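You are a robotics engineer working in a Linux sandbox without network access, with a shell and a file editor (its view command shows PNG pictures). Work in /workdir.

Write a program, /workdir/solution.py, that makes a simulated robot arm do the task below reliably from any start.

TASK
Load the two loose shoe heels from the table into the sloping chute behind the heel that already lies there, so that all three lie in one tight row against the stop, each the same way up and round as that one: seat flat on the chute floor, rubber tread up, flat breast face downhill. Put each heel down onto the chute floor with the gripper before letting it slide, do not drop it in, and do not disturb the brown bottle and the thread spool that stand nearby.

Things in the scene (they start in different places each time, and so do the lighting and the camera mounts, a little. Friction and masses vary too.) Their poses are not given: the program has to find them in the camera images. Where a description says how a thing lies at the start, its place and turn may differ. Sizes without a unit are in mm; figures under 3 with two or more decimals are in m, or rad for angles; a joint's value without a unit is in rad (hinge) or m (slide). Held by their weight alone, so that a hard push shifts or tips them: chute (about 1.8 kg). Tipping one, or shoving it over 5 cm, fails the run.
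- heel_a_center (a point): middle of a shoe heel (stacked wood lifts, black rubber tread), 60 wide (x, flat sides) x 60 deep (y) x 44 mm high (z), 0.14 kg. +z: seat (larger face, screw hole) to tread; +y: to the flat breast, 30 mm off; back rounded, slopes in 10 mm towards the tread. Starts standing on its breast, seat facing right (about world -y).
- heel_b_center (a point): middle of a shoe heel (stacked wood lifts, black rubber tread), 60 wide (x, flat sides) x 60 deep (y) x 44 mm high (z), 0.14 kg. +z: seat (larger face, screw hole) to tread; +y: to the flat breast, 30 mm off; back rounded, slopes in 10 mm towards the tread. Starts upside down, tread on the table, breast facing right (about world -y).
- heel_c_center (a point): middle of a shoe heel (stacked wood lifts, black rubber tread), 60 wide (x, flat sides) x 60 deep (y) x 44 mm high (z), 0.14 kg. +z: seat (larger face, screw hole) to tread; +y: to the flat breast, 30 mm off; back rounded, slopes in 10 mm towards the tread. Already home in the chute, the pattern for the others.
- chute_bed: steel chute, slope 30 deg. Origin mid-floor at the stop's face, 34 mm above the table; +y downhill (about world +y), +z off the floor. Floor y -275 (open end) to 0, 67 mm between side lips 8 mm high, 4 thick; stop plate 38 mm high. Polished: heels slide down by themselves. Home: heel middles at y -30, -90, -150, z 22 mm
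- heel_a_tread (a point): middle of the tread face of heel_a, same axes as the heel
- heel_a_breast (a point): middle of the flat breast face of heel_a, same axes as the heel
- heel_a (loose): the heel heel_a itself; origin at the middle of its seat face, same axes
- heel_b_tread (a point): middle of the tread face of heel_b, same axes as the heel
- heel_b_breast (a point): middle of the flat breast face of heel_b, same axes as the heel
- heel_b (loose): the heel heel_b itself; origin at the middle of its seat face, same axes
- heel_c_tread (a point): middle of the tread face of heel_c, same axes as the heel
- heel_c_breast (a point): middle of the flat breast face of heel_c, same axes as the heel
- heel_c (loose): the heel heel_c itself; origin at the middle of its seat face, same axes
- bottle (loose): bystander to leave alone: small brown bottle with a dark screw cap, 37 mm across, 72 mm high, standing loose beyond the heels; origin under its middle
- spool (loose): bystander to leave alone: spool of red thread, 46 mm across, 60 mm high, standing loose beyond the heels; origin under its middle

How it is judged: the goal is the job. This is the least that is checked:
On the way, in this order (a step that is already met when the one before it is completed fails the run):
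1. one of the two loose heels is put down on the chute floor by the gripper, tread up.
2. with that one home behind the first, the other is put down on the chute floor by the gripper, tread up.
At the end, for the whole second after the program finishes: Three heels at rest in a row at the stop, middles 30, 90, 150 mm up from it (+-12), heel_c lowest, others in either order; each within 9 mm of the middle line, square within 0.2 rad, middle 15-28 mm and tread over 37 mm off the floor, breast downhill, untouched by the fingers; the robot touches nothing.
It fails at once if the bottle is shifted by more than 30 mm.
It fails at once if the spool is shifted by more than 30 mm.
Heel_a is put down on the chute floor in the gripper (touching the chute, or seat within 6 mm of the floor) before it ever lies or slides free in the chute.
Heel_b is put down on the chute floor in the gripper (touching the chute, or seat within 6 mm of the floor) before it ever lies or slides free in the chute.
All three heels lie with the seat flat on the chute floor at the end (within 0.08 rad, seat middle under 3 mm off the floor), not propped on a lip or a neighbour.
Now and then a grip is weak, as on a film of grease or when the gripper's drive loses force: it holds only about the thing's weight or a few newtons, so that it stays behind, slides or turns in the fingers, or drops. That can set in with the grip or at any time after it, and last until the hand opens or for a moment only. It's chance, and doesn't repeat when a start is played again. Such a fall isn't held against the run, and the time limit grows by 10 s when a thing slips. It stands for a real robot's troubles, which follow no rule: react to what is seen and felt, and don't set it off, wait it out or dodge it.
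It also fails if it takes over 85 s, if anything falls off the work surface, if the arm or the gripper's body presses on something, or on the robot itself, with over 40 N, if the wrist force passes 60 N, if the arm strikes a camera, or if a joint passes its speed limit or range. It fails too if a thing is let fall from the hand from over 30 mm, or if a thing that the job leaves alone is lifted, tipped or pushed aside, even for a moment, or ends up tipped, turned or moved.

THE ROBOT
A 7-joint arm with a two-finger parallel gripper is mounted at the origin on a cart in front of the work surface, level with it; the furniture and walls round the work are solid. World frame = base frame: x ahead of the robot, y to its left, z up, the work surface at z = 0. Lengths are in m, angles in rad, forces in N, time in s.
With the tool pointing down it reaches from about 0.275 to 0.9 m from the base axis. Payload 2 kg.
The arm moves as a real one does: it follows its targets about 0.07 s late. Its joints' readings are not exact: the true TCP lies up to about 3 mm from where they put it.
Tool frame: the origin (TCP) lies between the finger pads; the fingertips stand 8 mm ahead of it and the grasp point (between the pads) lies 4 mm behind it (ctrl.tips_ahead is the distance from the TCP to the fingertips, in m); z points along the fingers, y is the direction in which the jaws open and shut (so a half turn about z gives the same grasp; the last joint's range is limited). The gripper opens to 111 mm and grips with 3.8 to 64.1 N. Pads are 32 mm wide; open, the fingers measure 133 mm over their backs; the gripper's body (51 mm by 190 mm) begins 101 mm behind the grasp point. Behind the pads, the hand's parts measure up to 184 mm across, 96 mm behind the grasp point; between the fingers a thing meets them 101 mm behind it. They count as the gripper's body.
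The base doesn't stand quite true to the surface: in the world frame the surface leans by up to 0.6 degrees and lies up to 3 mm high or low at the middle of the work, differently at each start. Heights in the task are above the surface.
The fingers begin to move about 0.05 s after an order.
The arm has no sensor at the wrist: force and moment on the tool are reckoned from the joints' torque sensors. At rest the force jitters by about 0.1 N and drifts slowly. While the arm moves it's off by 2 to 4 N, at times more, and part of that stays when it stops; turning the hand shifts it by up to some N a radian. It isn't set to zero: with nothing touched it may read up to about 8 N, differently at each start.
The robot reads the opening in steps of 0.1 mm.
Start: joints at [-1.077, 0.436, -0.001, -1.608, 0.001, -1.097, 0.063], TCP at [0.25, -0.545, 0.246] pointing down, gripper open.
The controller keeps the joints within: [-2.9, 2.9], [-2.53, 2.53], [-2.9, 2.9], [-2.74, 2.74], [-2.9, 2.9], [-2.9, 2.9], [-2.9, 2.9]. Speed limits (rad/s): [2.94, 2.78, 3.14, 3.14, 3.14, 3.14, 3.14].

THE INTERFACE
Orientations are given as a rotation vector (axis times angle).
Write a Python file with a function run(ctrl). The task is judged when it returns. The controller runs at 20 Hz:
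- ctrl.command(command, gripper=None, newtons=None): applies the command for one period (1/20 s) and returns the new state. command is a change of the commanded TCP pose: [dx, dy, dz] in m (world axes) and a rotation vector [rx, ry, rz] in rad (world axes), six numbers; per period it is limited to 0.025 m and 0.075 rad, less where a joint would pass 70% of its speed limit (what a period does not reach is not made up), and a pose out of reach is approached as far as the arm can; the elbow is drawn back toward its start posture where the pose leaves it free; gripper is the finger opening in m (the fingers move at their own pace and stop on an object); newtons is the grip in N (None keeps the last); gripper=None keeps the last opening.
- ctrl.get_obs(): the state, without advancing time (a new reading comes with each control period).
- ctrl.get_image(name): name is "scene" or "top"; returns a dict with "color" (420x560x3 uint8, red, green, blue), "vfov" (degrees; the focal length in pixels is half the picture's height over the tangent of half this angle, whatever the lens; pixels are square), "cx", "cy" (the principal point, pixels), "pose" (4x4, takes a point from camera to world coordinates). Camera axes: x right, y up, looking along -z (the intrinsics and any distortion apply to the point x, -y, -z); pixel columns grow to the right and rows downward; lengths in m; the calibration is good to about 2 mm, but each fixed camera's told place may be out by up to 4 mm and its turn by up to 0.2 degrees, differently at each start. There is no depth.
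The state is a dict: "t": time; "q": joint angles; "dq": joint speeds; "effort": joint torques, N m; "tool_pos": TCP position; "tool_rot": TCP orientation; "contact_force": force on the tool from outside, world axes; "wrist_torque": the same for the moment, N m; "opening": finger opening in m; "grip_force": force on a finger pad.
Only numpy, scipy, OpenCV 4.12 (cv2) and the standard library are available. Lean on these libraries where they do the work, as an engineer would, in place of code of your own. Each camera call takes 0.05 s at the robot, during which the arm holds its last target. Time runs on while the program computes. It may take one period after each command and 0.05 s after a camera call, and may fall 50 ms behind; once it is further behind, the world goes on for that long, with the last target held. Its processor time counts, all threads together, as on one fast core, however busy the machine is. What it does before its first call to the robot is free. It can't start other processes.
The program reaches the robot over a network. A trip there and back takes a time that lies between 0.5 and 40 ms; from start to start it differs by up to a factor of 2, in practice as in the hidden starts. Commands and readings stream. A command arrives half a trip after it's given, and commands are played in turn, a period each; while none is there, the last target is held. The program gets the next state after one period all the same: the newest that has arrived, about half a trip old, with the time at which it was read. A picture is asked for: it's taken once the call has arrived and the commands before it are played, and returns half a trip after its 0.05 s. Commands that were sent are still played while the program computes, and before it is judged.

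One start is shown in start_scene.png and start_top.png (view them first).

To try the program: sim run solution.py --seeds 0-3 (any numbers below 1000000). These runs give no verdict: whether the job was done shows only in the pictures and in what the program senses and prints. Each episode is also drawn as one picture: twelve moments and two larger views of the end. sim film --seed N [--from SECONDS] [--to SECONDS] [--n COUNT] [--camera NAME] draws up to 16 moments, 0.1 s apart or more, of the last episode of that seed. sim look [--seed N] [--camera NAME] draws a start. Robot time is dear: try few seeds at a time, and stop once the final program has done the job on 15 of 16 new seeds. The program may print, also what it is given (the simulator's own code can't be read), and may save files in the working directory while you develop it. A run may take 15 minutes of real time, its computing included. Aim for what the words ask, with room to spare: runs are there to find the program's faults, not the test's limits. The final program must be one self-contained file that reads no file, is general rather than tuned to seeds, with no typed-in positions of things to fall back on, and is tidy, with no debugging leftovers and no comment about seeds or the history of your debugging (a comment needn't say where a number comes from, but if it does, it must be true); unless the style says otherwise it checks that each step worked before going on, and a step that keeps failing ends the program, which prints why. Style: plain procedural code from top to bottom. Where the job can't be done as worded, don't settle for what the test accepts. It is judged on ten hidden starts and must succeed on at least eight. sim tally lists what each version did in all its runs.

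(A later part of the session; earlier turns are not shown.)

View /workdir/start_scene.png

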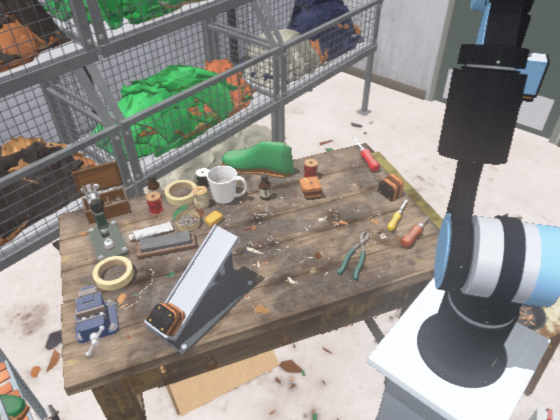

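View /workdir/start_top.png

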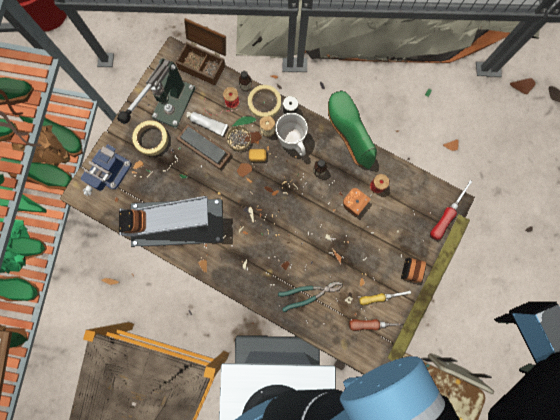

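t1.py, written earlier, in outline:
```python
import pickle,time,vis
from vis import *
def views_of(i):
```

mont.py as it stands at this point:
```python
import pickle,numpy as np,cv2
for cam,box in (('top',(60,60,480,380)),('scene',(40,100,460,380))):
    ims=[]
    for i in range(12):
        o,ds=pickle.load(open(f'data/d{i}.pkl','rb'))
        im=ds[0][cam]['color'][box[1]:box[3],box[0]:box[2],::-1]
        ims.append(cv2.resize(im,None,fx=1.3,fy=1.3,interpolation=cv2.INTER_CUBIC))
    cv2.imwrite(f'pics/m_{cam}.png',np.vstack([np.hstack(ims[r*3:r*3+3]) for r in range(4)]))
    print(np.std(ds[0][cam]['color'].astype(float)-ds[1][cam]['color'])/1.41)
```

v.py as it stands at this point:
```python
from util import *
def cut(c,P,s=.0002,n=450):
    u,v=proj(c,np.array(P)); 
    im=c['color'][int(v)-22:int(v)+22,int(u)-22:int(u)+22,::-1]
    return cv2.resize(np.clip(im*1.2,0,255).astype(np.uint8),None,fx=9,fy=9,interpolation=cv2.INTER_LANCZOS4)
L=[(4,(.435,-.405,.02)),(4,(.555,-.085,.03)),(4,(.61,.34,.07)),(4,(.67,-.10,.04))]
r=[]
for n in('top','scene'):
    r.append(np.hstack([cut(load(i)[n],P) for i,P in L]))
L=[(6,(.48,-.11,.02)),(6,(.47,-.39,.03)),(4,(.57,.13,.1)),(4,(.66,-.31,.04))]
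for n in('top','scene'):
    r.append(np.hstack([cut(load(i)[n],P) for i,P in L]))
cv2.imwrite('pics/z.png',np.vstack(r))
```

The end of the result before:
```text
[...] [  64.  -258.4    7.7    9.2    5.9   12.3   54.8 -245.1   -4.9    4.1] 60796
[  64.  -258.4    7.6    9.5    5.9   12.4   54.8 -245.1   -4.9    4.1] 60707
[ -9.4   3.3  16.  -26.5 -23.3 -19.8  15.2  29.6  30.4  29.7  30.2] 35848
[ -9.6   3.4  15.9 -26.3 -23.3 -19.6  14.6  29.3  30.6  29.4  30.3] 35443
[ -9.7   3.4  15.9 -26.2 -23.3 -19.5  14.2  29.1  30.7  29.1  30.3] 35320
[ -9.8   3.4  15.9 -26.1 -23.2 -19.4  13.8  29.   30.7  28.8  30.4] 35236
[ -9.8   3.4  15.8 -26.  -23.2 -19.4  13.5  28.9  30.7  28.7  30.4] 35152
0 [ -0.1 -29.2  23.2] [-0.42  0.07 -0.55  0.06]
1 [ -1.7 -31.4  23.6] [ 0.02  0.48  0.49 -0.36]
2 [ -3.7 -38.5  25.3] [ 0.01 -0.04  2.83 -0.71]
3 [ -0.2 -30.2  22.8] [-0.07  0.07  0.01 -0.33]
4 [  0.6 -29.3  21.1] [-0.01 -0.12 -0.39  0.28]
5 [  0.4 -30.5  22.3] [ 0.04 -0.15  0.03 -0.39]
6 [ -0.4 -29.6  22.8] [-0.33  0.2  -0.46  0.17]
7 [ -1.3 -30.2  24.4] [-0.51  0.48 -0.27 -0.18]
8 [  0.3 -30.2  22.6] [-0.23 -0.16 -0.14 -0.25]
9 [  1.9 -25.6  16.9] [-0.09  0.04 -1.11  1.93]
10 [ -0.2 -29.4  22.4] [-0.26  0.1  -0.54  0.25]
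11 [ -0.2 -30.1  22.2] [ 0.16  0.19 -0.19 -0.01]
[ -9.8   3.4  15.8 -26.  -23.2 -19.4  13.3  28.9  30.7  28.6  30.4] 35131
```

```bash
cd /workdir; cat > t4.py <<'E'
from t1 import *
from scipy.optimize import least_squares
log,ims=pickle.load(open('data/ex.pkl','rb'))
obs=[]
for k,(o,d) in enumerate(ims):
    T=pose_of(turn(o['tool_rot']),o['tool_pos'])
    for j,n in enumerate(('top','scene')):
        if (k,j) not in [(1,0),(2,0),(3,0),(4,0),(5,0),(6,0),(7,0),(0,1),(4,1),(5,1),(6,1),(7,1),(9,1)]: continue
        v=make_view(d[n]);s=np.sign((v['eye']-T[:3,3])@T[:3,0])
        q=project(v,apply(T,[[s*.0255,-.095,-.105],[s*.0255,.095,-.105],[s*.0255,.095,-.195],[s*.0255,-.095,-.195]]))
        c=d[n]['color'].astype(np.float32);b=c[...,2]-c[...,0]
        m=np.zeros((420,560),np.uint8);cv2.fillConvexPoly(m,q.round().astype(np.int32),1)
        lv=np.median(b[m>0]);m=cv2.dilate(m,np.ones((15,15)))
        B=cv2.resize(b*m,None,fx=8,fy=8,interpolation=cv2.INTER_LINEAR)>lv/2
        cs=max(cv2.findContours(B.astype(np.uint8),0,1)[0],key=len)[:,0]
        cs=(cs+.5)/8-.5;obs.append((j,v,T,s,cs[::10]))
def res(x,per=False):
    out=[]
    for j,v,T,s,cs in obs:
        q=project(v,apply(T,[[s*x[0],-x[1],x[2]],[s*x[0],x[1],x[2]],[s*x[0],x[1],x[3]],[s*x[0],-x[1],x[3]]]))+x[4+2*j:6+2*j]
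        e=np.roll(q,-1,0)-q;nn=e[:,::-1]*[1,-1]/np.linalg.norm(e,axis=1)[:,None];nn*=np.sign(((q-q.mean(0))*nn).sum(1))[:,None]
        D=((cs[:,None]-q)*nn).sum(2);out.append(D.max(1))
        if per: print(j,[round(float(D[D.argmax(1)==k,k].mean()),2) for k in range(4)],(cv2.moments(cs.astype(np.float32))['m10']/cv2.moments(cs.astype(np.float32))['m00']-cv2.moments(q.astype(np.float32))['m10']/cv2.moments(q.astype(np.float32))['m00']).__round__(2))
    return np.concatenate(out)
r=least_squares(res,[.0255,.095,-.105,-.195,0,0,0,0],loss='soft_l1',f_scale=.3,x_scale=[.001]*4+[1]*4);print(r.x.round(4),r.fun.std());res(r.x,1)
E
python3 t4.py
```

```text
[ 0.0227  0.0897 -0.1169 -0.2078  0.3252 -0.3712  2.5081  0.9456] 0.35618085239770775
1 [0.09, -0.37, 0.07, -0.12] -0.2
0 [0.47, -0.02, -0.18, 0.43] 0.32
0 [0.4, -0.41, 0.07, 0.87] 0.53
0 [-0.35, -0.17, 0.77, -0.03] -0.46
0 [0.09, -0.07, -0.21, 0.02] -0.15
1 [0.15, 0.07, -0.31, 0.09] -0.09
0 [-0.15, 0.04, -0.07, 0.26] 0.03
1 [0.17, 0.12, -0.03, -0.03] -0.04
0 [-0.13, 0.05, -0.05, 0.23] 0.04
1 [0.14, 0.09, 0.0, -0.01] 0.01
0 [0.12, 0.21, -0.13, -0.52] -0.37
1 [-0.08, -0.12, 0.36, -0.53] 0.28
1 [-0.6, -0.71, 0.41, 0.02] -0.29
```

```bash
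cd /workdir; cat > solution.py <<'E'
"""Load two loose shoe heels into the chute behind the one that lies there.

Things are located by drawing a model of them into both camera pictures and
fitting it. A heel is taken by its flat sides. If no single grip can bring it
seat-down onto the chute floor, it is first turned over onto the table. Before
every put-down the cameras measure how it sits in the hand, and it is lowered
until the floor is felt. After any mishap the scene is surveyed afresh.

Poses are 4x4 matrices, lengths are in m. A heel's pose is that of its middle.
"""
import cv2
import numpy as np

cv2.setNumThreads(1)
X, Y, Z = np.eye(3)


class Setback(Exception):
    """A step did not work, and the job has to be taken up again from a fresh look."""


# ---------------------------------------------------------------- geometry

def turn(rotvec):
    return cv2.Rodrigues(np.asarray(rotvec, float))[0]


def rotvec_between(start, end):
    return cv2.Rodrigues(end[:3, :3] @ start[:3, :3].T)[0].ravel()


def pose_of(rot, pos):
    pose = np.eye(4)
    pose[:3, :3], pose[:3, 3] = rot, pos
    return pose


def apply(pose, points):
    return np.asarray(points) @ pose[:3, :3].T + pose[:3, 3]


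def relative(pose, points):
    return (points - pose[:3, 3]) @ pose[:3, :3]


def shifted(pose, offset):
    return pose_of(pose[:3, :3], pose[:3, 3] + offset)


def turned(pose, rotvec, pivot):
    rot = turn(rotvec)
    return pose_of(rot, pivot - rot @ pivot) @ pose


def unit(v):
    return v / np.linalg.norm(v)


def angle_between(a, b):
    return np.arccos(np.clip(a @ b, -1, 1))


def grid(xs, ys, z):
    return np.stack(np.meshgrid(xs, ys, [z], indexing="ij"), -1)[:, :, 0]


def block(xs, ys, zs):
    return np.stack(np.meshgrid(xs, ys, zs), -1).reshape(-1, 3)


def prism(outline, zs):
    return np.array([[x, y, z] for z in zs for x, y in outline])


def circle(radius, x=0.0, y=0.0):
    return [(x + radius * np.cos(a), y + radius * np.sin(a)) for a in np.arange(10) * np.pi / 5]


# ---------------------------------------------------------------- the things

def heel_outline(back, radius=0.014):
    arc = [(0.03 - radius + radius * np.cos(a), back + radius - radius * np.sin(a))
           for a in np.linspace(0, np.pi / 2, 4)]
    return [(0.03, 0.03)] + arc + [(-x, y) for x, y in arc[::-1]] + [(-0.03, 0.03)]


# A model is a list of convex parts, each in one of four colours.
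LIGHT_WOOD, DARK_WOOD, RUBBER, SEAT_WOOD = range(4)
LIFT_LEVELS = (-0.022, -0.0095, 0.0033, 0.016, 0.022)
LIFTS = [(prism(heel_outline(-0.03 + 0.01 * i / 3), LIFT_LEVELS[i:i + 2]), colour)
         for i, colour in enumerate((LIGHT_WOOD, DARK_WOOD, LIGHT_WOOD, RUBBER))]
SEAT = (prism(heel_outline(-0.03), LIFT_LEVELS[:1]), SEAT_WOOD)
HEEL_HULL = np.concatenate([points for points, _ in LIFTS])
HEEL_CLOUD = np.r_[HEEL_HULL, block((-0.03, -0.01, 0.01, 0.03), (-0.015, 0, 0.015, 0.03), (-0.022, 0, 0.022))]
HEEL_HALF = np.array([0.03, 0.03, 0.022])

# How a heel can lie: on its seat, tread, breast, back or either side.
RESTS = [turn(a * X) for a in (0, np.pi, -np.pi / 2, np.pi / 2 + 0.25)] + \
        [turn(a * Y) for a in (np.pi / 2, -np.pi / 2)]
ON_SEAT, ON_BREAST = RESTS[0][2], RESTS[2][2]      # "up" in the heel's own axes
FULL_TURN = np.arange(24) * np.pi / 12

# The chute's frame lies on the table under the stop, the bed's frame on its sloping floor.
BED = pose_of(turn(-np.radians(30) * X), [0, 0, 0.034])
BED_LENGTH = (-0.275, 0)
BED_MIDDLE = apply(BED, [0, -0.13, 0])
BED_HULL = block((-0.0375, 0.0375), BED_LENGTH, (-0.004, 0.008))
STOP = block((-0.0375, 0, 0.0375), (0, 0.004), (0, 0.038))
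PLATE, POLISHED, BOLT, LIP_SIDE = range(4)
CHUTE_PARTS = [(block((-0.064, 0.064), (-0.2585, 0.008), (0, 0.01)), PLATE)] + [
    (prism(circle(0.006, x, y), (0.01, 0.0128)), BOLT) for x in (-0.055, 0.055) for y in (-0.245, -0.005)] + [
    (apply(BED, block(xs, BED_LENGTH, zs)), colour) for xs, zs, colour in (
        ((-0.0375, 0.0375), (-0.004, 0.008), LIP_SIDE), ((-0.0335, 0.0335), [0], POLISHED),
        ((-0.0375, -0.0335), (-0.004, 0.008), LIP_SIDE),
        ((0.0335, 0.0375), [0.008], POLISHED), ((-0.0375, -0.0335), [0.008], POLISHED))]
CHUTE_CLOUD = np.r_[apply(BED, block((-0.0355, 0.0355), np.linspace(*BED_LENGTH, 24), [0.008])),
                    apply(BED, block([0], np.linspace(*BED_LENGTH, 12), [0])), apply(BED, STOP),
                    block((-0.064, 0.064), np.linspace(-0.258, 0.008, 12), [0.01]),
                    block((-0.03, 0.03), [-0.22], np.linspace(0.02, 0.14, 7))]
SLIDE_GAP = 0.014          # a heel is put down this far uphill of its place in the row


def heel_parts(eye):
    """The heel's parts, far to near as seen from a point in its own frame."""
    order = sorted(range(4), key=lambda i: min(eye[2] - LIFT_LEVELS[i], LIFT_LEVELS[i + 1] - eye[2]))
    return [LIFTS[i] for i in order] + ([SEAT] if eye[2] < LIFT_LEVELS[0] else [])


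def chute_parts(_eye):
    return CHUTE_PARTS


def place_in_row(world, index, gap=0.0):
    return world["chute"] @ BED @ pose_of(np.eye(3), [0, -0.03 - 0.06 * index - gap, 0.022])


# ---------------------------------------------------------------- the robot's shape

JOINT_AXES = np.array([Z, Y, Z, -Y, Z, -Y, Z])
JOINT_OFFSETS = np.array([[0, 0, 0], [0, 0.09, 0.3076], [0, 0, 0], [0, -0.078, 0.5282],
                          [0, 0, 0], [0, -0.05, 0.4222], [0, 0, 0]])
WRIST_TO_TCP = 0.3473
HALF_TURN = turn(np.pi * Z)
REST_JOINTS = np.array([-1.077, 0.436, 0, -1.608, 0, -1.097, 0.063])
# Inside the joints' ranges, with the elbow up and the wrist clear of its singularity.
JOINTS_LOW = np.array([-2.0, -0.3, -1.2, -2.55, -2.1, -2.2, -2.55])
JOINTS_HIGH = np.array([2.0, 1.5, 1.2, -0.5, 2.1, -0.3, 2.55])
TIPS_AHEAD, PAD_HALF_WIDTH, FINGER_THICKNESS = 0.008, 0.016, 0.011
HAND_BOXES = [((0, 0, -0.155), (0.0255, 0.095, 0.055)),      # middle and half size: body,
              ((0, 0, -0.255), (0.03, 0.03, 0.045)),         # neck,
              ((0, 0, -0.347), (0.11, 0.11, 0.05))]          # wrist
PANEL = np.array([[0.023, -0.09, -0.117], [0.023, 0.09, -0.117], [0.023, 0.09, -0.208], [0.023, -0.09, -0.208]])
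SPARE_OPENING = 0.024
GRIP_FORCE = 45.0
HOVER = 0.065              # height above a grip or a put-down at which travel begins and ends
SHOW_TILT = np.radians(56)  # leaning this far to the right, the hand hides nothing it holds


def forward(q):
    """The TCP's pose and Jacobian."""
    rot, pos, origins, axes = np.eye(3), np.zeros(3), [], []
    for axis, offset, angle in zip(JOINT_AXES, JOINT_OFFSETS, q):
        pos = pos + rot @ offset
        origins.append(pos)
        axes.append(rot @ axis)
        rot = rot @ turn(axis * angle)
    pos = pos + WRIST_TO_TCP * rot[:, 2]
    return pose_of(rot @ HALF_TURN, pos), np.c_[np.cross(axes, pos - np.array(origins)), axes].T


def joints_for(pose):
    """About the joints the controller will take up at this pose, or None if it is awkward to reach."""
    wrist = apply(pose, -WRIST_TO_TCP * Z)
    q = REST_JOINTS.copy()
    q[0] = np.arctan2(wrist[1], wrist[0])
    jaws = pose[:3, 1] @ forward(q)[0][:3, :3]
    q[6] += np.arctan2(-jaws[0], jaws[1])
    for _ in range(14):
        at, jacobian = forward(q)
        error = np.r_[pose[:3, 3] - at[:3, 3], rotvec_between(at, pose)]
        if np.abs(error).max() < 2e-3:
            q[6] = (q[6] + np.pi) % (2 * np.pi) - np.pi
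            return q if np.all((JOINTS_LOW < q) & (q < JOINTS_HIGH)) else None
        change = jacobian.T @ np.linalg.solve(jacobian @ jacobian.T + 1e-4 * np.eye(6), error)
        q += change * min(1, 0.4 / np.abs(change).max())
    return None


def hand_boxes(opening):
    fingers = [((0, side * (opening + FINGER_THICKNESS) / 2, TIPS_AHEAD - 0.056),
                (PAD_HALF_WIDTH, FINGER_THICKNESS / 2, 0.056)) for side in (-1, 1)]
    return np.array(fingers + HAND_BOXES)


def hand_hulls(tool, opening):
    signs = block((-1, 1), (-1, 1), (-1, 1))
    return [apply(tool, middle + half * signs) for middle, half in hand_boxes(opening)]


def obstacles(world, without=None):
    """Points to keep away from, and the extra room each needs."""
    heels = [place_in_row(world, i) for i in range(world["in_row"])]
    heels += [heel["pose"] for heel in world["loose"] if heel is not without]
    clouds = [(apply(world["chute"], CHUTE_CLOUD), 0.0), (world["bystanders"], 0.007)]
    clouds += [(apply(pose, HEEL_CLOUD), 0.002) for pose in heels]
    return np.concatenate([c for c, _ in clouds]), np.concatenate([np.full(len(c), r) for c, r in clouds])


def clearance(tool, opening, avoid, held=None):
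    """Free room round the hand, and round the heel in it if its pose in the hand is given."""
    points, room = avoid
    boxes = hand_boxes(opening)
    outside = np.abs(relative(tool, points) - boxes[:, :1]) - boxes[:, 1:]
    gaps = np.linalg.norm(np.maximum(outside, 0), axis=2) - room
    body_height = (apply(tool, boxes[2:, 0])[:, 2] - boxes[2:, 1] @ np.abs(tool[2, :3])).min()
    least = min(gaps[:2].min(), gaps[2:].min() - 0.005, body_height - 0.03)
    if held is not None:
        outside = np.abs(relative(tool @ held, points)) - HEEL_HALF
        least = min(least, (np.linalg.norm(np.maximum(outside, 0), axis=1) - room).min())
    return least


# ---------------------------------------------------------------- pictures

def project(view, points):
    p = (points - view["eye"]) @ view["rot"]
    return view["centre"] + view["focal"] * p[..., :2] / p[..., 2:]


def sample(view, image, points):
    return cv2.remap(image, project(view, points).astype(np.float32), None, cv2.INTER_LINEAR)


def ramp(x, middle, width):
    return np.clip((x - middle) / width + 0.5, 0, 1)


def make_view(picture, camera):
    """A picture with its geometry, its colours relative to the bench's, and what they speak for."""
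    color = picture["color"].astype(np.float32)
    view = {"camera": camera, "raw": color, "eye": picture["pose"][:3, 3],
            "rot": picture["pose"][:3, :3] * [1, -1, -1],
            "centre": np.array([picture["cx"], picture["cy"]]) + camera["offset"],
            "focal": color.shape[0] / 2 / np.tan(np.radians(picture["vfov"]) / 2)}
    if "bench" not in camera:
        camera["haze"] = np.float32(np.percentile(color[::4, ::4], 0.5))
        ahead = grid(np.arange(0.4, 0.7, 0.005), np.arange(-0.35, 0.05, 0.005), 0)
        camera["bench"] = np.median(sample(view, color, ahead), (0, 1)) - camera["haze"]
    color = np.maximum(color - camera["haze"], 0) / camera["bench"]
    log_red, log_green, log_blue = cv2.split(np.log(color + 0.06))
    red, yellow = log_red - log_green, log_green - log_blue
    wood = ramp(red + yellow, 0.29, 0.16) * ramp(red, 0.04, 0.08) * ramp(yellow - 0.15 * red, 0.03, 0.1)
    wood_level = cv2.blur(log_red * wood, (9, 9)) / (cv2.blur(wood, (9, 9)) + 1e-3)
    lighter = 0.5 * wood * np.clip((log_red - wood_level) / 0.25, -1, 1)
    rubber = ramp(-color[..., 0], -0.5, 0.25) * ramp(-red - yellow, -0.22, 0.2)
    votes = 2 * wood - 1
    view.update(color=color, red=red, yellow=yellow, wood=wood, heel=cv2.merge(
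        [votes + lighter, votes - lighter, 1.5 * rubber - 0.8 - 0.4 * wood,
         votes + 0.25 * wood - 0.5 * np.abs(lighter)]))
    return view


def look(arm, world):
    return [make_view(arm["ctrl"].get_image(name), camera) for name, camera in world["cameras"].items()]


def window_round(view, points, margin):
    pixels = project(view, points)
    corner = np.floor(pixels.min(0) - margin).astype(int)
    return corner, np.ceil(pixels.max(0) + margin).astype(int) - corner


def crop(image, window):
    corner, size = window
    return cv2.warpAffine(image, np.c_[np.eye(2), -corner], tuple(size), flags=cv2.INTER_NEAREST)


def uncovered(view, window, hulls):
    """Mask of the pixels that none of these convex bodies covers."""
    corner, size = window
    mask = np.ones(size[::-1], np.float32)
    for hull in hulls:
        cv2.fillConvexPoly(mask, cv2.convexHull(np.rint(project(view, hull) - corner).astype(np.int32)), 0)
    return cv2.erode(mask, np.ones((3, 3)))


def unhidden(view, window, hulls, point):
    """The same for those bodies that are nearer to the camera than the point."""
    depth = np.linalg.norm(point - view["eye"])
    return uncovered(view, window, [h for h in hulls if np.linalg.norm(h.mean(0) - view["eye"]) < depth])


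def paint(view, window, parts, pose, shift=0, fine=4):
    """The share of each pixel that each of a model's four colours covers."""
    corner, size = window
    canvas = np.zeros((size[1] * fine, size[0] * fine, 4), np.uint8)
    pieces = parts(relative(pose, view["eye"]))
    pixels = project(view, apply(pose, np.concatenate([p for p, _ in pieces]))) + shift - corner
    pixels = np.rint(((pixels + 0.5) * fine - 0.5) * 16).astype(np.int32)
    for points, colour in pieces:
        outline, pixels = pixels[:len(points)], pixels[len(points):]
        cv2.fillConvexPoly(canvas, cv2.convexHull(outline), [255 * (k == colour) for k in range(4)], shift=4)
    cover = cv2.resize(canvas, tuple(size), interpolation=cv2.INTER_AREA).astype(np.float32) / 255
    return cv2.GaussianBlur(cover, (3, 3), 0.55)


def local_colours(image, cover, mask):
    """Round each pixel: the model's colours less the background's, and the background's."""
    colours = []
    for share in cv2.split(cover) + (1 - cover.sum(2),):
        weight = (np.square(np.square(share)) * mask + 1e-7)[..., None]
        colours.append(cv2.GaussianBlur(image * weight, (11, 11), 2.5)
                       / cv2.GaussianBlur(weight, (11, 11), 2.5)[..., None])
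    return np.stack(colours[:4], 2) - colours[4][:, :, None], colours[4]


def align(views, parts, pose, pivot, axes, shifts, hulls):
    """Fit a model by turning it about the axes and sliding it in each picture (Gauss-Newton)."""
    extent = apply(pose, np.concatenate([p for p, _ in parts(Z)]))
    nudge = 0.0012 / np.linalg.norm(extent - pivot, axis=1).max()
    shifts, n = np.array(shifts, float), len(axes)
    patches = []
    for view, shift in zip(views, shifts):
        corner, size = window_round(view, extent, 7)
        window = corner + np.rint(shift).astype(int), size
        patches.append((view, window, crop(view["color"], window), unhidden(view, window, hulls, pivot)))
    for _ in range(10):
        normal, gradient = 0.01 * np.eye(n + 4), np.zeros(n + 4)
        for i, (view, window, image, mask) in enumerate(patches):
            cover = paint(view, window, parts, pose, shifts[i])
            contrast, background = local_colours(image, cover, mask)
            residual = image - background - (cover[:, :, None] @ contrast)[:, :, 0]
            weight = np.sqrt(mask / (1 + (residual ** 2).sum(2) / 0.1))[..., None]
            slopes = [paint(view, window, parts, turned(pose, axis * nudge, pivot), shifts[i])
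                      - paint(view, window, parts, turned(pose, -axis * nudge, pivot), shifts[i]) for axis in axes]
            slopes += [-cv2.Sobel(cover, -1, 1, 0, ksize=1), -cv2.Sobel(cover, -1, 0, 1, ksize=1)]
            jacobian = (np.stack(slopes, 2) @ contrast * weight[..., None] / 2).transpose(2, 0, 1, 3).reshape(n + 2, -1)
            index = [*range(n), n + 2 * i, n + 2 * i + 1]
            normal[np.ix_(index, index)] += jacobian @ jacobian.T
            gradient[index] += jacobian @ (residual * weight).ravel()
        change = np.clip(1.3 * np.linalg.solve(normal, gradient), -2, 2)
        pose = turned(pose, nudge * change[:n] @ np.array(axes), pivot)
        shifts += change[n:].reshape(2, 2)
        if np.abs(change).max() < 0.05:
            break
    return pose, shifts


def triangulate(views, point, shifts, weights=(1, 1)):
    """The point that is seen shifted so from the given one; at its height if one camera is blind."""
    normal = 1e-3 * np.outer(Z, Z)
    target = normal @ point
    for view, shift, weight in zip(views, shifts, weights):
        ray = unit(view["rot"] @ np.append((project(view, point) + shift - view["centre"]) / view["focal"], 1))
        across = (weight + 1e-6) * (np.eye(3) - np.outer(ray, ray))
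        normal, target = normal + across, target + across @ view["eye"]
    return np.linalg.solve(normal, target)


def calibrate(views, tool):
    """Shift each camera's picture so that the hand's blue side shows where the joints put it."""
    for view in views:
        side = np.sign(relative(tool, view["eye"])[0])
        panel = apply(tool, PANEL * [side, 1, 1])
        window = window_round(view, panel, 10)
        color = crop(view["raw"], window)
        blue = color[..., 2] - color[..., 0]
        level = np.median(blue[uncovered(view, window, [panel]) == 0])
        _, labels, stats, _ = cv2.connectedComponentsWithStats((blue > level / 2).astype(np.uint8))
        patch = cv2.dilate((labels == 1 + stats[1:, cv2.CC_STAT_AREA].argmax()).astype(np.uint8), np.ones((3, 3)))
        seen = cv2.moments(ramp(blue, level / 2, level / 2) * patch)
        told = cv2.moments((project(view, panel) - window[0]).astype(np.float32))
        if abs(seen["m00"] / told["m00"] - 1) > 0.1:
            raise Setback("the hand was not seen well enough to calibrate the cameras")
        view["camera"]["offset"] += [seen[m] / seen["m00"] - told[m] / told["m00"] for m in ("m10", "m01")]


# ---------------------------------------------------------------- finding things

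def find_chute(views, near, hulls):
    """The chute's pose, searched for everywhere or refined from a pose near it."""
    steel = [ramp(-v["red"] - 0.5 * v["yellow"], 0.1, 0.1) for v in views]
    shiny = [s * ramp(v["color"][..., 2], 1.3, 0.5) for s, v in zip(steel, views)]
    if near is None:
        along = np.linspace(-0.265, -0.075, 5)
        floor = block((-0.025, 0, 0.025), along, [0])
        beside = np.r_[block((-0.05, 0.05), along, [0]), block(np.linspace(-0.03, 0.03, 5), [-0.29], [0])]
        signs = np.r_[np.ones(len(floor)), -np.ones(len(beside))]
        cells = grid(np.arange(0.3, 0.8, 0.01), np.arange(0, 0.65, 0.01), 0).reshape(-1, 1, 3)
        best = -np.inf
        for yaw in np.radians(np.arange(-36, 37, 4)):
            points = cells + apply(BED, np.r_[floor, beside]) @ turn(yaw * Z).T
            scores = sum(sample(v, cv2.blur(s, (3, 3)), points) for v, s in zip(views, shiny)) @ signs
            if scores.max() > best:
                best, near = scores.max(), pose_of(turn(yaw * Z), cells[scores.argmax(), 0])
        if best < len(floor):
            raise Setback("the chute was not found")
    pivot, span = apply(near, BED_MIDDLE), 8
    hulls = hulls + [apply(near @ BED, block((-0.04, 0.04), (-0.065, 0.008), (0, 0.046)))]
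    poses = [turned(near, yaw * Z, pivot) for yaw in np.radians(np.arange(-4, 5))]
    scores, shifts = np.zeros(len(poses)), np.zeros((len(poses), 2, 2))
    for i, view in enumerate(views):
        corner, size = window_round(view, apply(near, CHUTE_CLOUD), 6)
        wide = corner - span, size + 2 * span
        votes = cv2.merge([steel[i] - shiny[i] - 0.5, 2 * shiny[i] - 1, 4 * shiny[i] - 1, steel[i] - 0.5])
        votes = crop(votes, wide) * uncovered(view, wide, hulls)[..., None]
        for k, pose in enumerate(poses):
            match = cv2.matchTemplate(votes, paint(view, (corner, size), chute_parts, pose, fine=2), cv2.TM_CCORR)
            _, score, _, where = cv2.minMaxLoc(match)
            scores[k] += score
            shifts[k, i] = np.array(where) - span
    pose, shifts = align(views, chute_parts, poses[scores.argmax()], pivot, [Z], shifts[scores.argmax()], hulls)
    return shifted(pose, triangulate(views, pivot, shifts) - pivot)


def find_bystanders(views):
    """Points on the bottle and the spool, each found by its colours at known heights."""
    top, scene = views
    grey = [ramp(-v["red"] - v["yellow"], 0.15, 0.2) * ramp(-v["color"][..., 0], -1.1, 0.3) for v in views]
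    brown = [ramp(v["red"], 0.15, 0.15) * ramp(-v["color"][..., 0], -1.0, 0.3) for v in views]
    pale = [ramp(v["color"][..., 0], 1.4, 0.3) * ramp(v["yellow"], 0.1, 0.1) for v in views]
    thread = ramp(scene["red"] - scene["yellow"], 0.4, 0.2)
    label = ramp(scene["yellow"] - scene["red"], 0.05, 0.1)
    things = {"bottle": (0.0185, 0.072, [(top, grey[0], 0.07, 5), (scene, grey[1], 0.066, 5), (top, brown[0], 0.05, 13),
                                         (scene, brown[1], 0.04, 5), (scene, label, 0.01, 5)]),
              "spool": (0.023, 0.06, [(top, pale[0], 0.06, 13), (scene, pale[1], 0.06, 9), (scene, thread, 0.02, 11)])}
    cells = grid(np.arange(0.35, 0.8, 0.003), np.arange(-0.55, 0.2, 0.003), 0)
    cloud = []
    for name, (radius, height, marks) in things.items():
        score = np.prod([sample(view, cv2.blur(mark, (size, size)), cells + z * Z) + 0.02
                         for view, mark, z, size in marks], 0) ** (1 / len(marks))
        if score.max() < 0.25:
            raise Setback(f"the {name} was not found")
        x, y, _ = cells.reshape(-1, 3)[score.argmax()]
        cloud.append(prism(circle(radius, x, y), np.linspace(0.01, height, 5)))
    return np.concatenate(cloud)


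def find_spots(top, heels):
    """Places within easy reach where the bench is bare, but for flat scraps and the heels."""
    cell = 0.004
    cells = grid(np.arange(0.25, 0.8, cell), np.arange(-0.55, 0.2, cell), 0)
    odd = (np.abs(top["red"]) > 0.17) | (np.abs(top["yellow"]) > 0.2) | (top["color"][..., 2] > 1.7)
    whole = np.zeros(2, int), np.array(odd.shape[::-1])
    odd = odd * uncovered(top, whole, [apply(heel["pose"], 1.15 * HEEL_HULL) for heel in heels])
    _, labels, stats, _ = cv2.connectedComponentsWithStats((sample(top, odd, cells) > 0.5).astype(np.uint8))
    bare = (labels == 0) | (stats[labels, cv2.CC_STAT_AREA] * cell ** 2 < 8e-4)
    room = cv2.distanceTransform(np.pad(bare, 1).astype(np.uint8), cv2.DIST_L2, 5)[1:-1, 1:-1] * cell
    good = (room > 0.07) & (np.abs(np.linalg.norm(cells, axis=2) - 0.52) < 0.09)
    return cells[::10, ::10][good[::10, ::10]]


def heel_votes(views, pose, shifts, hulls):
    """For each camera: the pixels' votes for this heel, how many are in sight, and how many it covers."""
    rows = []
    for view, shift in zip(views, shifts):
        corner, size = window_round(view, apply(pose, HEEL_HULL), 3)
        window = corner + np.rint(shift).astype(int), size
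        cover = paint(view, window, heel_parts, pose, shift)
        in_sight = cover * unhidden(view, window, hulls, pose[:3, 3])[..., None]
        rows.append(((in_sight * crop(view["heel"], window)).sum(), in_sight.sum(), cover.sum()))
    return np.array(rows).T


def fit_heel(views, point, rots, axes, hulls, span, tries):
    """The best heel near a point, starting from the likeliest of the given orientations, or None."""
    scores, starts = 0, []
    for view in views:
        half = int(0.05 * view["focal"] / np.linalg.norm(point - view["eye"])) + 1
        corner, size = np.rint(project(view, point)).astype(int) - half, np.full(2, 2 * half)
        wide = corner - span, size + 2 * span
        votes = crop(view["heel"], wide) * unhidden(view, wide, hulls, point)[..., None]
        slid = np.lib.stride_tricks.sliding_window_view(votes, (*size, 4)).reshape((2 * span + 1) ** 2, -1)
        drawn = np.array([paint(view, (corner, size), heel_parts, pose_of(r, point), fine=1).ravel() for r in rots])
        match = drawn @ slid.T
        scores = scores + match.max(1)
        starts.append(np.c_[np.divmod(match.argmax(1), 2 * span + 1)[::-1]] - span)
    best, most = None, 0
    for k in np.argsort(-scores)[:tries]:
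        if scores[k] <= 0:
            break
        pose, shifts = align(views, heel_parts, pose_of(rots[k], point), point, axes, [s[k] for s in starts], hulls)
        votes, in_sight, covered = heel_votes(views, pose, shifts, hulls)
        usable = in_sight > 0.3 * covered
        middle = triangulate(views, point, shifts, usable)
        miss = [np.linalg.norm(project(v, middle) - project(v, point) - s) for v, s in zip(views, shifts)]
        if usable.any() and np.all(((votes > 0.45 * in_sight) & (np.array(miss) < 2.5))[usable]) and votes.sum() > most:
            most = votes.sum()
            best = {"pose": pose_of(pose[:3, :3], middle), "stereo": usable.all(), "match": most / in_sight.sum()}
    return best


def row_hulls(world, count):
    return [apply(place_in_row(world, i), HEEL_HULL) for i in range(count)] + [apply(world["chute"] @ BED, STOP)]


def lies_in_row(views, world, index, hulls):
    """Whether a heel lies flat and square at this place in the row."""
    place = place_in_row(world, index)
    point, rot = place[:3, 3], place[:3, :3]
    heel = fit_heel(views, point, [turn(a * rot[:, 2]) @ rot for a in FULL_TURN], rot.T,
                    row_hulls(world, index) + hulls, span=3, tries=2)
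    if heel is None:
        return False
    offset, twist = relative(place, heel["pose"][:3, 3]), rotvec_between(place, heel["pose"]) @ rot
    print("DBG row", index, (offset * 1e3).round(1), twist.round(3), heel["match"], heel["stereo"])
    return bool(np.all(np.abs(offset) < (0.007, 0.009, 0.005)) and np.all(np.abs(twist) < (0.1, 0.09, 0.19)))


def find_loose_heels(views, world, count):
    """Heels lying any way up on the table or in the chute, other than those loaded."""
    bed = world["chute"] @ BED
    bed_hull = apply(bed, BED_HULL)
    supports = [(bed, apply(bed, grid(np.arange(-0.02, 0.021, 0.005), np.arange(-0.28, -0.06, 0.005), 0.026)), []),
                (np.eye(4), grid(np.arange(0.2, 0.88, 0.005), np.arange(-0.6, 0.65, 0.005), 0.026), [bed_hull])]
    whole = np.zeros(2, int), np.array(views[0]["wood"].shape[::-1])
    hulls, found, candidates = row_hulls(world, world["in_row"]), [], []
    for support, cells, cover in supports:
        amounts = []
        for view in views:
            wood = cv2.blur(view["wood"] * uncovered(view, whole, hulls), (17, 17))
            amounts.append(sample(view, wood + 0.3 * (1 - cv2.blur(uncovered(view, whole, cover), (17, 17))), cells))
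        score = np.minimum(*amounts) + 0.2 * np.maximum(*amounts)
        peaks = (score == cv2.dilate(score, np.ones((11, 11)))) & (score > 0.25) & (np.maximum(*amounts) > 0.31)
        candidates += [(s, point, support, cover) for s, point in zip(score[peaks], cells[peaks])]
    for _, point, support, cover in sorted(candidates, key=lambda c: -c[0])[:12]:
        if any(np.linalg.norm(point - heel["pose"][:3, 3]) < 0.04 for heel in found):
            continue
        up = support[:3, 2]
        rots = [support[:3, :3] @ turn(a * Z) @ rest for rest in RESTS for a in FULL_TURN]
        heel = fit_heel(views, point, rots, [up], hulls + cover, span=7, tries=5)
        known = [h["pose"] for h in found] + [place_in_row(world, i) for i in range(world["in_row"])]
        if heel is None or any(np.linalg.norm(heel["pose"][:3, 3] - pose[:3, 3]) < 0.04 for pose in known):
            continue
        leaning = fit_heel(views, heel["pose"][:3, 3], [heel["pose"][:3, :3]], np.eye(3), hulls + cover, span=1, tries=1)
        if leaning and np.linalg.norm(rotvec_between(heel["pose"], leaning["pose"])) > 0.15:
            heel = leaning
        heel.update(up=up, in_chute=not cover)
        found.append(heel)
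        hulls = hulls + [apply(heel["pose"], HEEL_HULL)]
        if len(found) == count:
            return found
    raise Setback(f"only {len(found)} of {count} loose heels could be found")


def survey(views, world):
    """Find everything. Only heels that the gripper has put down count as loaded."""
    known = world.get("chute")
    world["chute"] = find_chute(views, known, [] if known is None else row_hulls(world, 3))
    if not lies_in_row(views, world, 0, []):
        raise Setback("the first heel was not seen at the stop")
    world["in_row"] = next((i for i in range(1, world["in_row"]) if not lies_in_row(views, world, i, [])),
                           world["in_row"])
    world["loose"] = find_loose_heels(views, world, 3 - world["in_row"]) if world["in_row"] < 3 else []
    if "spots" not in world:
        world["bystanders"] = find_bystanders(views)
        world["table"] = np.mean([apply(heel["pose"], HEEL_HULL)[:, 2].min() for heel in world["loose"]])
        world["spots"] = find_spots(views[0], world["loose"]) + world["table"] * Z


# ---------------------------------------------------------------- planning

def grip_width(held):
    return 2 * HEEL_HALF @ np.abs(held[1, :3])


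def tip_height(held, up):
    """How far the fingertips are above the face the heel rests on; up is in the heel's axes."""
    tips = relative(held, block((-PAD_HALF_WIDTH, PAD_HALF_WIDTH), [0], [TIPS_AHEAD]))
    return (tips @ up).min() - (HEEL_HULL @ up).min()


def grips(heel, next_up, next_room):
    """Ways to hold a heel (its pose in the hand) that suit both how it lies and how it is to lie."""
    up = heel["up"] @ heel["pose"][:3, :3]
    for jaws in (X, Z):
        if abs(jaws @ up) > 0.4 or abs(jaws @ next_up) > 0.1:
            continue
        for tilt in np.radians(np.arange(-56, 57, 8)):
            pointing = turn(tilt * jaws) @ unit((up @ jaws) * jaws - up)
            held = pose_of([np.cross(jaws, pointing), jaws, pointing], -0.004 * Z)
            for direction, room in ((up, 0.016 if heel["in_chute"] else 0.013), (next_up, next_room)):
                held = shifted(held, -held[:3, :3] @ direction * max(0, room - tip_height(held, direction)))
            yield abs(tilt), held


def showing(tool):
    """The pose over a put-down at which both cameras see the heel in the hand."""
    jaws = tool[:3, 1] * np.sign(tool[0, 1])
    tilt = np.arctan2(tool[:3, 2] @ np.cross(Z, jaws), -tool[2, 2])
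    return turned(tool, max(0, SHOW_TILT - tilt) * jaws, tool[:3, 3])


def crowding(room):
    """A cost for having little room, infinite for too little."""
    return np.inf if room < 0.002 else 60 * max(0, 0.02 - room)


def chute_put_downs(world, held, avoid):
    """(cost, put-down) for the next place in the row, if this grip allows it."""
    slant = np.arctan2(held[2, 1], -held[2, 2])        # of the fingers, from the floor's normal
    if abs(held[1, 0]) < 0.9 or not -0.2 < slant < 1.42 or tip_height(held, ON_SEAT) < 0.0115:
        return []
    heel = place_in_row(world, world["in_row"], SLIDE_GAP)
    tool = heel @ np.linalg.inv(held)
    cost = crowding(clearance(tool, grip_width(held) + SPARE_OPENING, avoid)) + abs(slant - 1.1)
    return [(cost, {"tool": tool, "up": heel[:3, 2], "in_chute": True})]


def table_put_downs(world, held, up, avoid):
    """(cost, put-down) for the free spots on the table, with the given side of the heel up."""
    upward = held[:3, :3] @ up
    tilt = angle_between(upward, -Z)
    if abs(upward[1]) > 0.1 or tilt > 1.2 or tip_height(held, up) < 0.005:
        return []
    level = unit(Z - upward[2] * upward + 1e-6 * X)
    options = []
    for yaw in (0, -0.5, 0.5):
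        rot = turn(yaw * Z) @ [np.cross(level, upward), level, upward]
        for spot in world["spots"]:
            heel = pose_of(rot @ held[:3, :3], spot - (HEEL_HULL @ up).min() * Z)
            tool = heel @ np.linalg.inv(held)
            gap = (np.linalg.norm(avoid[0][:, :2] - spot[:2], axis=1)).min()
            cost = 0.5 * tilt + 0.4 * abs(yaw) + 12 * max(0, 0.16 - gap) + 2 * abs(np.linalg.norm(spot) - 0.52)
            options.append((cost, {"tool": tool, "up": Z, "in_chute": False}))
    options = sorted(options, key=lambda option: option[0])[:12]
    opening = grip_width(held) + SPARE_OPENING
    return [(cost + crowding(clearance(put["tool"], opening, avoid, held)), put) for cost, put in options]


def reachable(tool, up, show=False):
    above = shifted(tool, HOVER * up)
    return joints_for(tool) is not None and joints_for(showing(above) if show else above) is not None


def plan_move(world, heels, next_ups):
    """The best grip and put-down for one of the heels: into the chute if next_ups is None."""
    options = []
    for heel in heels:
        avoid = obstacles(world, without=heel)
        for next_up in next_ups or [ON_SEAT]:
            for tilt, held in grips(heel, next_up, 0.013 if next_ups else 0.016):
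                tool = heel["pose"] @ np.linalg.inv(held)
                opening = grip_width(held) + SPARE_OPENING
                cost = 0.7 * tilt + crowding(min(clearance(shifted(tool, h * heel["up"]), opening, avoid)
                                                 for h in (0, HOVER / 2, HOVER)))
                if cost < np.inf:
                    puts = table_put_downs(world, held, next_up, avoid) if next_ups else chute_put_downs(world, held, avoid)
                    options += [(cost + more, heel, tool, held, put) for more, put in puts if more < np.inf]
    flip, awkward = pose_of(HALF_TURN, np.zeros(3)), set()
    for _, heel, tool, held, put in sorted(options, key=lambda option: option[0]):
        ways = []
        for twist in (np.eye(4), flip):
            key = (tool @ twist).tobytes()
            if key in awkward or not reachable(tool @ twist, heel["up"]):
                awkward.add(key)
            elif reachable(put["tool"] @ twist, put["up"], show=True):
                wind = max(abs(joints_for(pose @ twist)[6]) for pose in (tool, put["tool"]))
                ways.append((wind, {"heel": heel, "tool": tool @ twist, "held": twist @ held,
                                    "put": dict(put, tool=put["tool"] @ twist)}))
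        if ways:
            return min(ways, key=lambda way: way[0])[1]
    return None


def plan_next(world):
    """Load a heel if one can be; else turn one so that it can be; else move one to where there is room."""
    in_the_way = sorted((h for h in world["loose"] if h["in_chute"]), key=lambda h: -h["pose"][2, 3])
    heels = in_the_way[:1] or world["loose"]
    move = plan_move(world, heels, None) if len(in_the_way) < 2 else None
    move = move or plan_move(world, heels, [ON_SEAT, ON_BREAST]) or plan_move(world, heels, [r[2] for r in RESTS])
    if move is None:
        raise Setback("no loose heel can be gripped without touching something else")
    return move


def plan_put_down(world, held, planned):
    """Where to put down a heel that sits so in the hand: as planned if it still can be."""
    avoid = obstacles(world)
    choices = [lambda: chute_put_downs(world, held, avoid)] * planned["in_chute"]
    choices += [lambda up=up: table_put_downs(world, held, up, avoid)
                for up in [ON_SEAT, ON_BREAST] + [rest[2] for rest in RESTS]]
    for choice in choices:
        for cost, put in sorted(choice(), key=lambda option: option[0]):
            if cost < np.inf and reachable(put["tool"], put["up"]):
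                return put
    return None


# ---------------------------------------------------------------- moving

def tool_pose(arm):
    return pose_of(turn(arm["obs"]["tool_rot"]), arm["obs"]["tool_pos"])


def command(arm, pose):
    """One control period towards a pose."""
    change = np.r_[pose[:3, 3] - arm["target"][:3, 3], rotvec_between(arm["target"], pose)]
    arm["obs"] = arm["ctrl"].command(change, arm["opening"], GRIP_FORCE)
    arm["target"] = pose


def wait(arm, periods):
    for _ in range(periods):
        command(arm, arm["target"])


def settle(arm):
    """Wait until the arm stands still, and reckon further moves from where it really is."""
    wait(arm, 2)
    still = 0
    for _ in range(16):
        before = arm["obs"]["tool_pos"]
        wait(arm, 1)
        still = still + 1 if np.linalg.norm(arm["obs"]["tool_pos"] - before) < 3e-4 else 0
        if still == 2:
            break
    arm["target"] = tool_pose(arm)


def hand_is_empty(arm):
    return arm["obs"]["opening"] < 0.012


def follow(arm, path, periods, force_limit):
    """Run smoothly along a path of poses, given the periods each leg needs at full speed."""
    clock = np.r_[0, np.cumsum(periods)] + 1e-9 * np.arange(len(path))
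    count = int(np.ceil(clock[-1]))
    easing = np.hanning(min(11, 6 + count))[1:-1]
    speeds = np.convolve(np.full(count, clock[-1] / count), easing / easing.sum())
    force, holding, done, k = arm["obs"]["contact_force"], arm["opening"] == 0, [arm["target"]], 0
    while k < len(speeds):
        leg = np.interp(speeds[:k + 1].sum(), clock, np.arange(len(path)))
        i = min(int(leg), len(path) - 2)
        start, end, part = path[i], path[i + 1], leg - i
        done.append(pose_of(turn(part * rotvec_between(start, end)) @ start[:3, :3],
                            start[:3, 3] + part * (end[:3, 3] - start[:3, 3])))
        command(arm, done[-1])
        k += 1
        if np.linalg.norm(arm["obs"]["contact_force"] - force) > force_limit:
            for pose in done[-2:-7:-1]:
                command(arm, pose)
            raise Setback("the hand ran into something")
        if holding and hand_is_empty(arm) and k < count:
            speeds, count = np.convolve(np.full(k, clock[-1] / count), easing / easing.sum()), k
    if holding and hand_is_empty(arm):
        raise Setback("the heel slipped out of the fingers")


def go_straight(arm, goal, speed=0.2, force_limit=14.0):
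    start = arm["target"]
    periods = max(np.linalg.norm(goal[:3, 3] - start[:3, 3]) / (speed / 20),
                  np.linalg.norm(rotvec_between(start, goal)) / 0.05)
    follow(arm, [start, goal], [periods], force_limit)


def travel(arm, world, goal, held=None):
    """Move in an arch high enough to clear everything, turning the hand as the joints would."""
    start, first, last = arm["target"], arm["obs"]["q"], joints_for(goal)
    if last is None:
        raise Setback("a pose is out of easy reach")
    shares = np.linspace(0, 1, 31)
    rots = [forward(first + s * (last - first))[0][:3, :3] for s in shares]
    off_start, off_goal = rotvec_between(rots[0], start), rotvec_between(rots[-1], goal)
    rots = [turn((1 - s) * off_start + s * off_goal) @ rot for s, rot in zip(shares, rots)]
    avoid = obstacles(world) if "spots" in world else None
    opening = max(arm["obs"]["opening"], arm["opening"])
    for arch in np.arange(0, 0.25, 0.03):
        path = [pose_of(rot, start[:3, 3] + s * s * (3 - 2 * s) * (goal[:3, 3] - start[:3, 3]) + 4 * s * (1 - s) * arch * Z)
                for s, rot in zip(shares, rots)]
        if avoid is None:
            break
        room = np.array([clearance(pose, opening, avoid, held) for pose in path])
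        needed = np.minimum(0.025, np.minimum(room[0] + 0.05 * shares, room[-1] + 0.05 * (1 - shares)) - 0.003)
        if np.all(room >= needed):
            break
    periods = [max(np.linalg.norm(b[:3, 3] - a[:3, 3]) / 0.022, np.linalg.norm(rotvec_between(a, b)) / 0.068,
                   np.abs(last - first).max() / 30 / 0.075) for a, b in zip(path, path[1:])]
    follow(arm, path, periods, 28.0)
    settle(arm)
    print("DBG travel", round(arm["obs"]["t"], 1), arch, ((goal - arm["target"])[:3, 3] * 1e3).round(1), np.linalg.norm(rotvec_between(arm["target"], goal)).round(3), arm["obs"]["q"].round(2), last.round(2))
    if np.linalg.norm(goal[:3, 3] - arm["target"][:3, 3]) > 0.006 or np.linalg.norm(rotvec_between(arm["target"], goal)) > 0.03:
        go_straight(arm, goal)
        settle(arm)


def set_fingers(arm, opening):
    """Open or close, and wait until the fingers have stopped."""
    arm["opening"] = opening
    wait(arm, 3)
    for _ in range(25):
        before = arm["obs"]["opening"]
        wait(arm, 1)
        if abs(arm["obs"]["opening"] - before) < 3e-4:
            break


def touch_down(arm, goal, up, depth, step=0.0004):
    """Creep along -up towards a pose. The height above it at which something was felt, or None."""
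    height = (arm["obs"]["tool_pos"] - goal[:3, 3]) @ up
    pushes = [arm["obs"]["contact_force"] @ up] * 4
    while height > -depth:
        aside = goal[:3, 3] + height * up - arm["obs"]["tool_pos"]
        command(arm, shifted(arm["target"], 0.15 * aside - step * up))
        height = (arm["obs"]["tool_pos"] - goal[:3, 3]) @ up
        pushes.append(arm["obs"]["contact_force"] @ up)
        unloaded = np.median(pushes[-10:-2])
        if hand_is_empty(arm):
            raise Setback("the heel slipped out of the fingers")
        if pushes[-1] - unloaded > 2.2:
            command(arm, shifted(arm["target"], step * up))
            wait(arm, 2)
            print("DBG touch", round(arm["obs"]["t"], 1), round(height * 1e3, 1), (aside * 1e3).round(1), (np.array(pushes[-8:]) - unloaded).round(1), round(arm["obs"]["contact_force"] @ up - unloaded, 1))
            if arm["obs"]["contact_force"] @ up - unloaded > 1.2:
                return height
    return None


# ---------------------------------------------------------------- the steps of the job

def pick(arm, world, move):
    heel, tool = move["heel"], move["tool"]
    width = grip_width(move["held"])
    arm["opening"] = width + SPARE_OPENING
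    travel(arm, world, shifted(tool, HOVER * heel["up"]))
    arm["way_out"] = heel["up"]
    go_straight(arm, tool, speed=0.12, force_limit=11.0)
    wait(arm, 1)
    set_fingers(arm, 0.0)
    print("DBG grip", round(arm["obs"]["t"], 1), arm["obs"]["opening"], arm["obs"]["grip_force"], ((tool - tool_pose(arm))[:3, 3] * 1e3).round(1))
    if abs(arm["obs"]["opening"] - width) > 0.004:
        set_fingers(arm, width + SPARE_OPENING)
        raise Setback("the fingers did not close on the heel's flat faces")
    world["loose"] = [other for other in world["loose"] if other is not heel]
    arm["held"] = move["held"]
    go_straight(arm, shifted(tool, HOVER * heel["up"]), force_limit=25.0)
    arm["way_out"] = None


def measure_grip(arm, world):
    """How the heel sits in the hand, or None if it cannot be made out."""
    views = look(arm, world)
    tool = tool_pose(arm)
    expected, jaws = tool @ arm["held"], tool[:3, 1]
    hulls = hand_hulls(tool, arm["obs"]["opening"])[:4]
    heel = fit_heel(views, expected[:3, 3], [turn(a * jaws) @ expected[:3, :3] for a in FULL_TURN], [jaws],
                    hulls, span=12, tries=3)
    if heel is None or not heel["stereo"]:
        return None
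    held = np.linalg.inv(tool) @ heel["pose"]
    print("DBG held", round(arm["obs"]["t"], 1), ((held - arm["held"])[:3, 3] * 1e3).round(1), rotvec_between(arm["held"], held).round(3), heel["match"], arm["obs"]["grip_force"])
    return held if abs(held[1, 3]) < 0.008 else None


def let_go(arm, up):
    set_fingers(arm, arm["obs"]["opening"] + SPARE_OPENING)
    arm["held"] = None
    arm["way_out"] = up


def put_down(arm, world, put):
    """Show the heel to the cameras, lower it until it is felt to rest, and let go."""
    for _ in range(3):
        travel(arm, world, showing(shifted(put["tool"], HOVER * put["up"])), arm["held"])
        held = measure_grip(arm, world)
        if held is None:
            raise Setback("the heel could not be made out in the hand")
        arm["held"], put = held, plan_put_down(world, held, put)
        if put is None:
            raise Setback("the heel has turned awkwardly in the hand")
        tool, up = put["tool"], put["up"]
        if np.linalg.norm(shifted(tool, HOVER * up)[:3, 3] - arm["target"][:3, 3]) > 0.035 \
                or np.linalg.norm(rotvec_between(arm["target"], tool)) > 0.7:
            travel(arm, world, shifted(tool, HOVER * up), held)
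        arm["way_out"] = up
        go_straight(arm, shifted(tool, (0.013 if put["in_chute"] else 0.009) * up), speed=0.12, force_limit=9.0)
        settle(arm)
        height = touch_down(arm, tool, up, 0.005 if put["in_chute"] else 0.008)
        if height is not None and (height < 0.004 or not put["in_chute"]):
            let_go(arm, up)
            return put, tool_pose(arm) @ held
        print("The heel did not come to rest where it should: lifting it to look again.")
        back_out(arm)
    raise Setback("the heel would not go down flat")


def back_out(arm):
    """Rise clear of whatever the fingers are among."""
    up, arm["way_out"] = arm["way_out"], None
    if up is not None:
        go_straight(arm, shifted(arm["target"], HOVER * up), force_limit=20.0)


def check_put_down(arm, world, put, pose):
    """Draw the hand back and see that the heel lies as it should."""
    back_out(arm)
    away = showing(arm["target"])
    travel(arm, world, shifted(away, 0.01 * put["up"] - 0.04 * away[:3, 2]))
    views = look(arm, world)
    hulls = hand_hulls(tool_pose(arm), arm["obs"]["opening"])[:4]
    if put["in_chute"]:
        world["in_row"] += 1
        if not all(lies_in_row(views, world, i, hulls) for i in range(1, world["in_row"])):
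            raise Setback("the heel did not slide home flat and square")
        return
    heel = fit_heel(views, pose[:3, 3], [pose[:3, :3]], [Z], hulls, span=3, tries=1)
    if heel is None or heel["match"] < 0.65:
        raise Setback("the heel does not stand as it was put down")
    print("DBG stands", ((heel["pose"] - pose)[:3, 3] * 1e3).round(1), rotvec_between(pose, heel["pose"]).round(3), heel["match"])
    world["loose"].append(dict(heel, up=Z, in_chute=False))


def empty_hand(arm, world):
    """Feel the way down to a free spot with a heel that is held no one knows how, and leave it there."""
    avoid = obstacles(world)
    spot = max(world["spots"], key=lambda s: np.linalg.norm(avoid[0] - s, axis=1).min())
    jaws = unit(arm["target"][:3, 1] * [1, 1, 0])
    tool = pose_of(np.c_[np.cross(jaws, -Z), jaws, -Z], spot + 0.012 * Z)
    travel(arm, world, shifted(tool, 0.12 * Z), arm["held"])
    go_straight(arm, shifted(tool, 0.085 * Z))
    settle(arm)
    touch_down(arm, tool, Z, 0.0, step=0.0008)
    let_go(arm, Z)
    back_out(arm)


def start_afresh(arm, world):
    """Empty the hand, take the arm out of the cameras' way and survey the scene."""
    if arm["held"] is not None and hand_is_empty(arm):
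        arm["held"], arm["opening"] = None, 0.02
    settle(arm)
    back_out(arm)
    if arm["held"] is not None:
        empty_hand(arm, world)
    go_straight(arm, shifted(arm["target"], 0.03 * Z), force_limit=20.0)
    q = REST_JOINTS.copy()
    q[6] = np.clip(arm["obs"]["q"][6], -1.5, 1.5)
    travel(arm, world, forward(q)[0])
    views = look(arm, world)
    if not world["calibrated"]:
        views = calibrate_cameras(arm, world, views)
    survey(views, world)


def calibrate_cameras(arm, world, views):
    """Show the hand to the cameras above the table, and return the views corrected."""
    lean = turn(np.radians(60) * X) @ np.array([-Y, -X, -Z]).T
    travel(arm, world, pose_of(lean, [0.48, -0.16, 0.15]))
    calibrate(look(arm, world), tool_pose(arm))
    world["calibrated"] = True
    print("DBG calib", [c["offset"].round(2) for c in world["cameras"].values()])
    return [dict(view, centre=view["centre"] + view["camera"]["offset"]) for view in views]


def run(ctrl):
    arm = {"ctrl": ctrl, "obs": ctrl.get_obs(), "opening": 0.09, "held": None, "way_out": None}
    arm["target"] = tool_pose(arm)
    world = {"cameras": {name: {"offset": np.zeros(2)} for name in ("top", "scene")},
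             "calibrated": False, "in_row": 1, "loose": []}
    setbacks = []
    for attempt in range(6):
        try:
            if attempt == 0:
                survey(calibrate_cameras(arm, world, look(arm, world)), world)
            else:
                start_afresh(arm, world)
            for _ in range(6):
                if world["in_row"] == 3:
                    print(f"Three heels lie in the row after {arm['obs']['t']:.1f} s.")
                    return
                move = plan_next(world)
                print("DBG plan", round(arm["obs"]["t"], 1), move["heel"]["pose"][:3, 3].round(3), move["heel"]["pose"][2, :3].round(2), np.degrees(angle_between(move["tool"][:3, 2], -Z)).round(), move["put"]["tool"][:3, 3].round(3), np.degrees(angle_between(move["put"]["tool"][:3, 2], -Z)).round())
                pick(arm, world, move)
                put, pose = put_down(arm, world, move["put"])
                check_put_down(arm, world, put, pose)
            raise Setback("moving the heels about has not got them into the chute")
        except Setback as setback:
            print(f"At {arm['obs']['t']:.1f} s: {setback}.")
            setbacks.append(str(setback))
            if setbacks.count(setbacks[-1]) == 4:
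                break
    print(f"Giving up: {setbacks[-1]}.")
E
cat > off.py <<'E'
import pickle,time,sys
from solution import *
np.set_printoptions(suppress=True,linewidth=200)
log,ims=pickle.load(open('data/ex.pkl','rb'))
for o,d in ims:
    q=joints_for(pose_of(turn(o['tool_rot']),o['tool_pos']));print(o['q'].round(2),q if q is None else q.round(2))
o,d=ims[4];vs=[make_view(d[n],{'offset':np.zeros(2)}) for n in('top','scene')];calibrate(vs,pose_of(turn(o['tool_rot']),o['tool_pos']));print([v['camera']['offset'] for v in vs])
out=[]
for i in range(12):
    o,ds=pickle.load(open(f'data/d{i}.pkl','rb'));t=time.time()
    w={'in_row':1};vs=[make_view(ds[0][n],{'offset':np.zeros(2)}) for n in('top','scene')]
    try: survey(vs,w)
    except Setback as e: print(i,e);continue
    t1=time.time();m=plan_next(w);t2=time.time()
    print(i,[(h['pose'][2,:3].round(1),round(float(h['match']),2)) for h in w['loose']],len(w['spots']),np.degrees(angle_between(m['tool'][:3,2],-Z)).round(),m['put']['in_chute'],round(t1-t,2),round(t2-t1,2))
    w['loose']=[h for h in w['loose'] if h is not m['heel']];w['in_row']=2;m=plan_next(w)
    print('    ',np.degrees(angle_between(m['tool'][:3,2],-Z)).round(),m['put']['tool'][:3,3].round(2),round(time.time()-t2,2))
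    im=cv2.resize(ds[0]['top']['color'][...,::-1],None,fx=2,fy=2)
    for P,c in ((w['bystanders'],(0,255,0)),(w['spots'],(255,255,0)),(apply(w['chute'],CHUTE_CLOUD),(0,0,255))):
        for u in project(vs[0],P): cv2.circle(im,tuple((u*2+.5).round().astype(int)),1,c,-1)
    out.append(im[280:640,200:920])
out+=[out[0]*0]*(12-len(out))
cv2.imwrite('pics/z.png',np.vstack([np.hstack(out[r*2:r*2+2]) for r in range(6)]))
E
OMP_NUM_THREADS=1 python3 off.py
```

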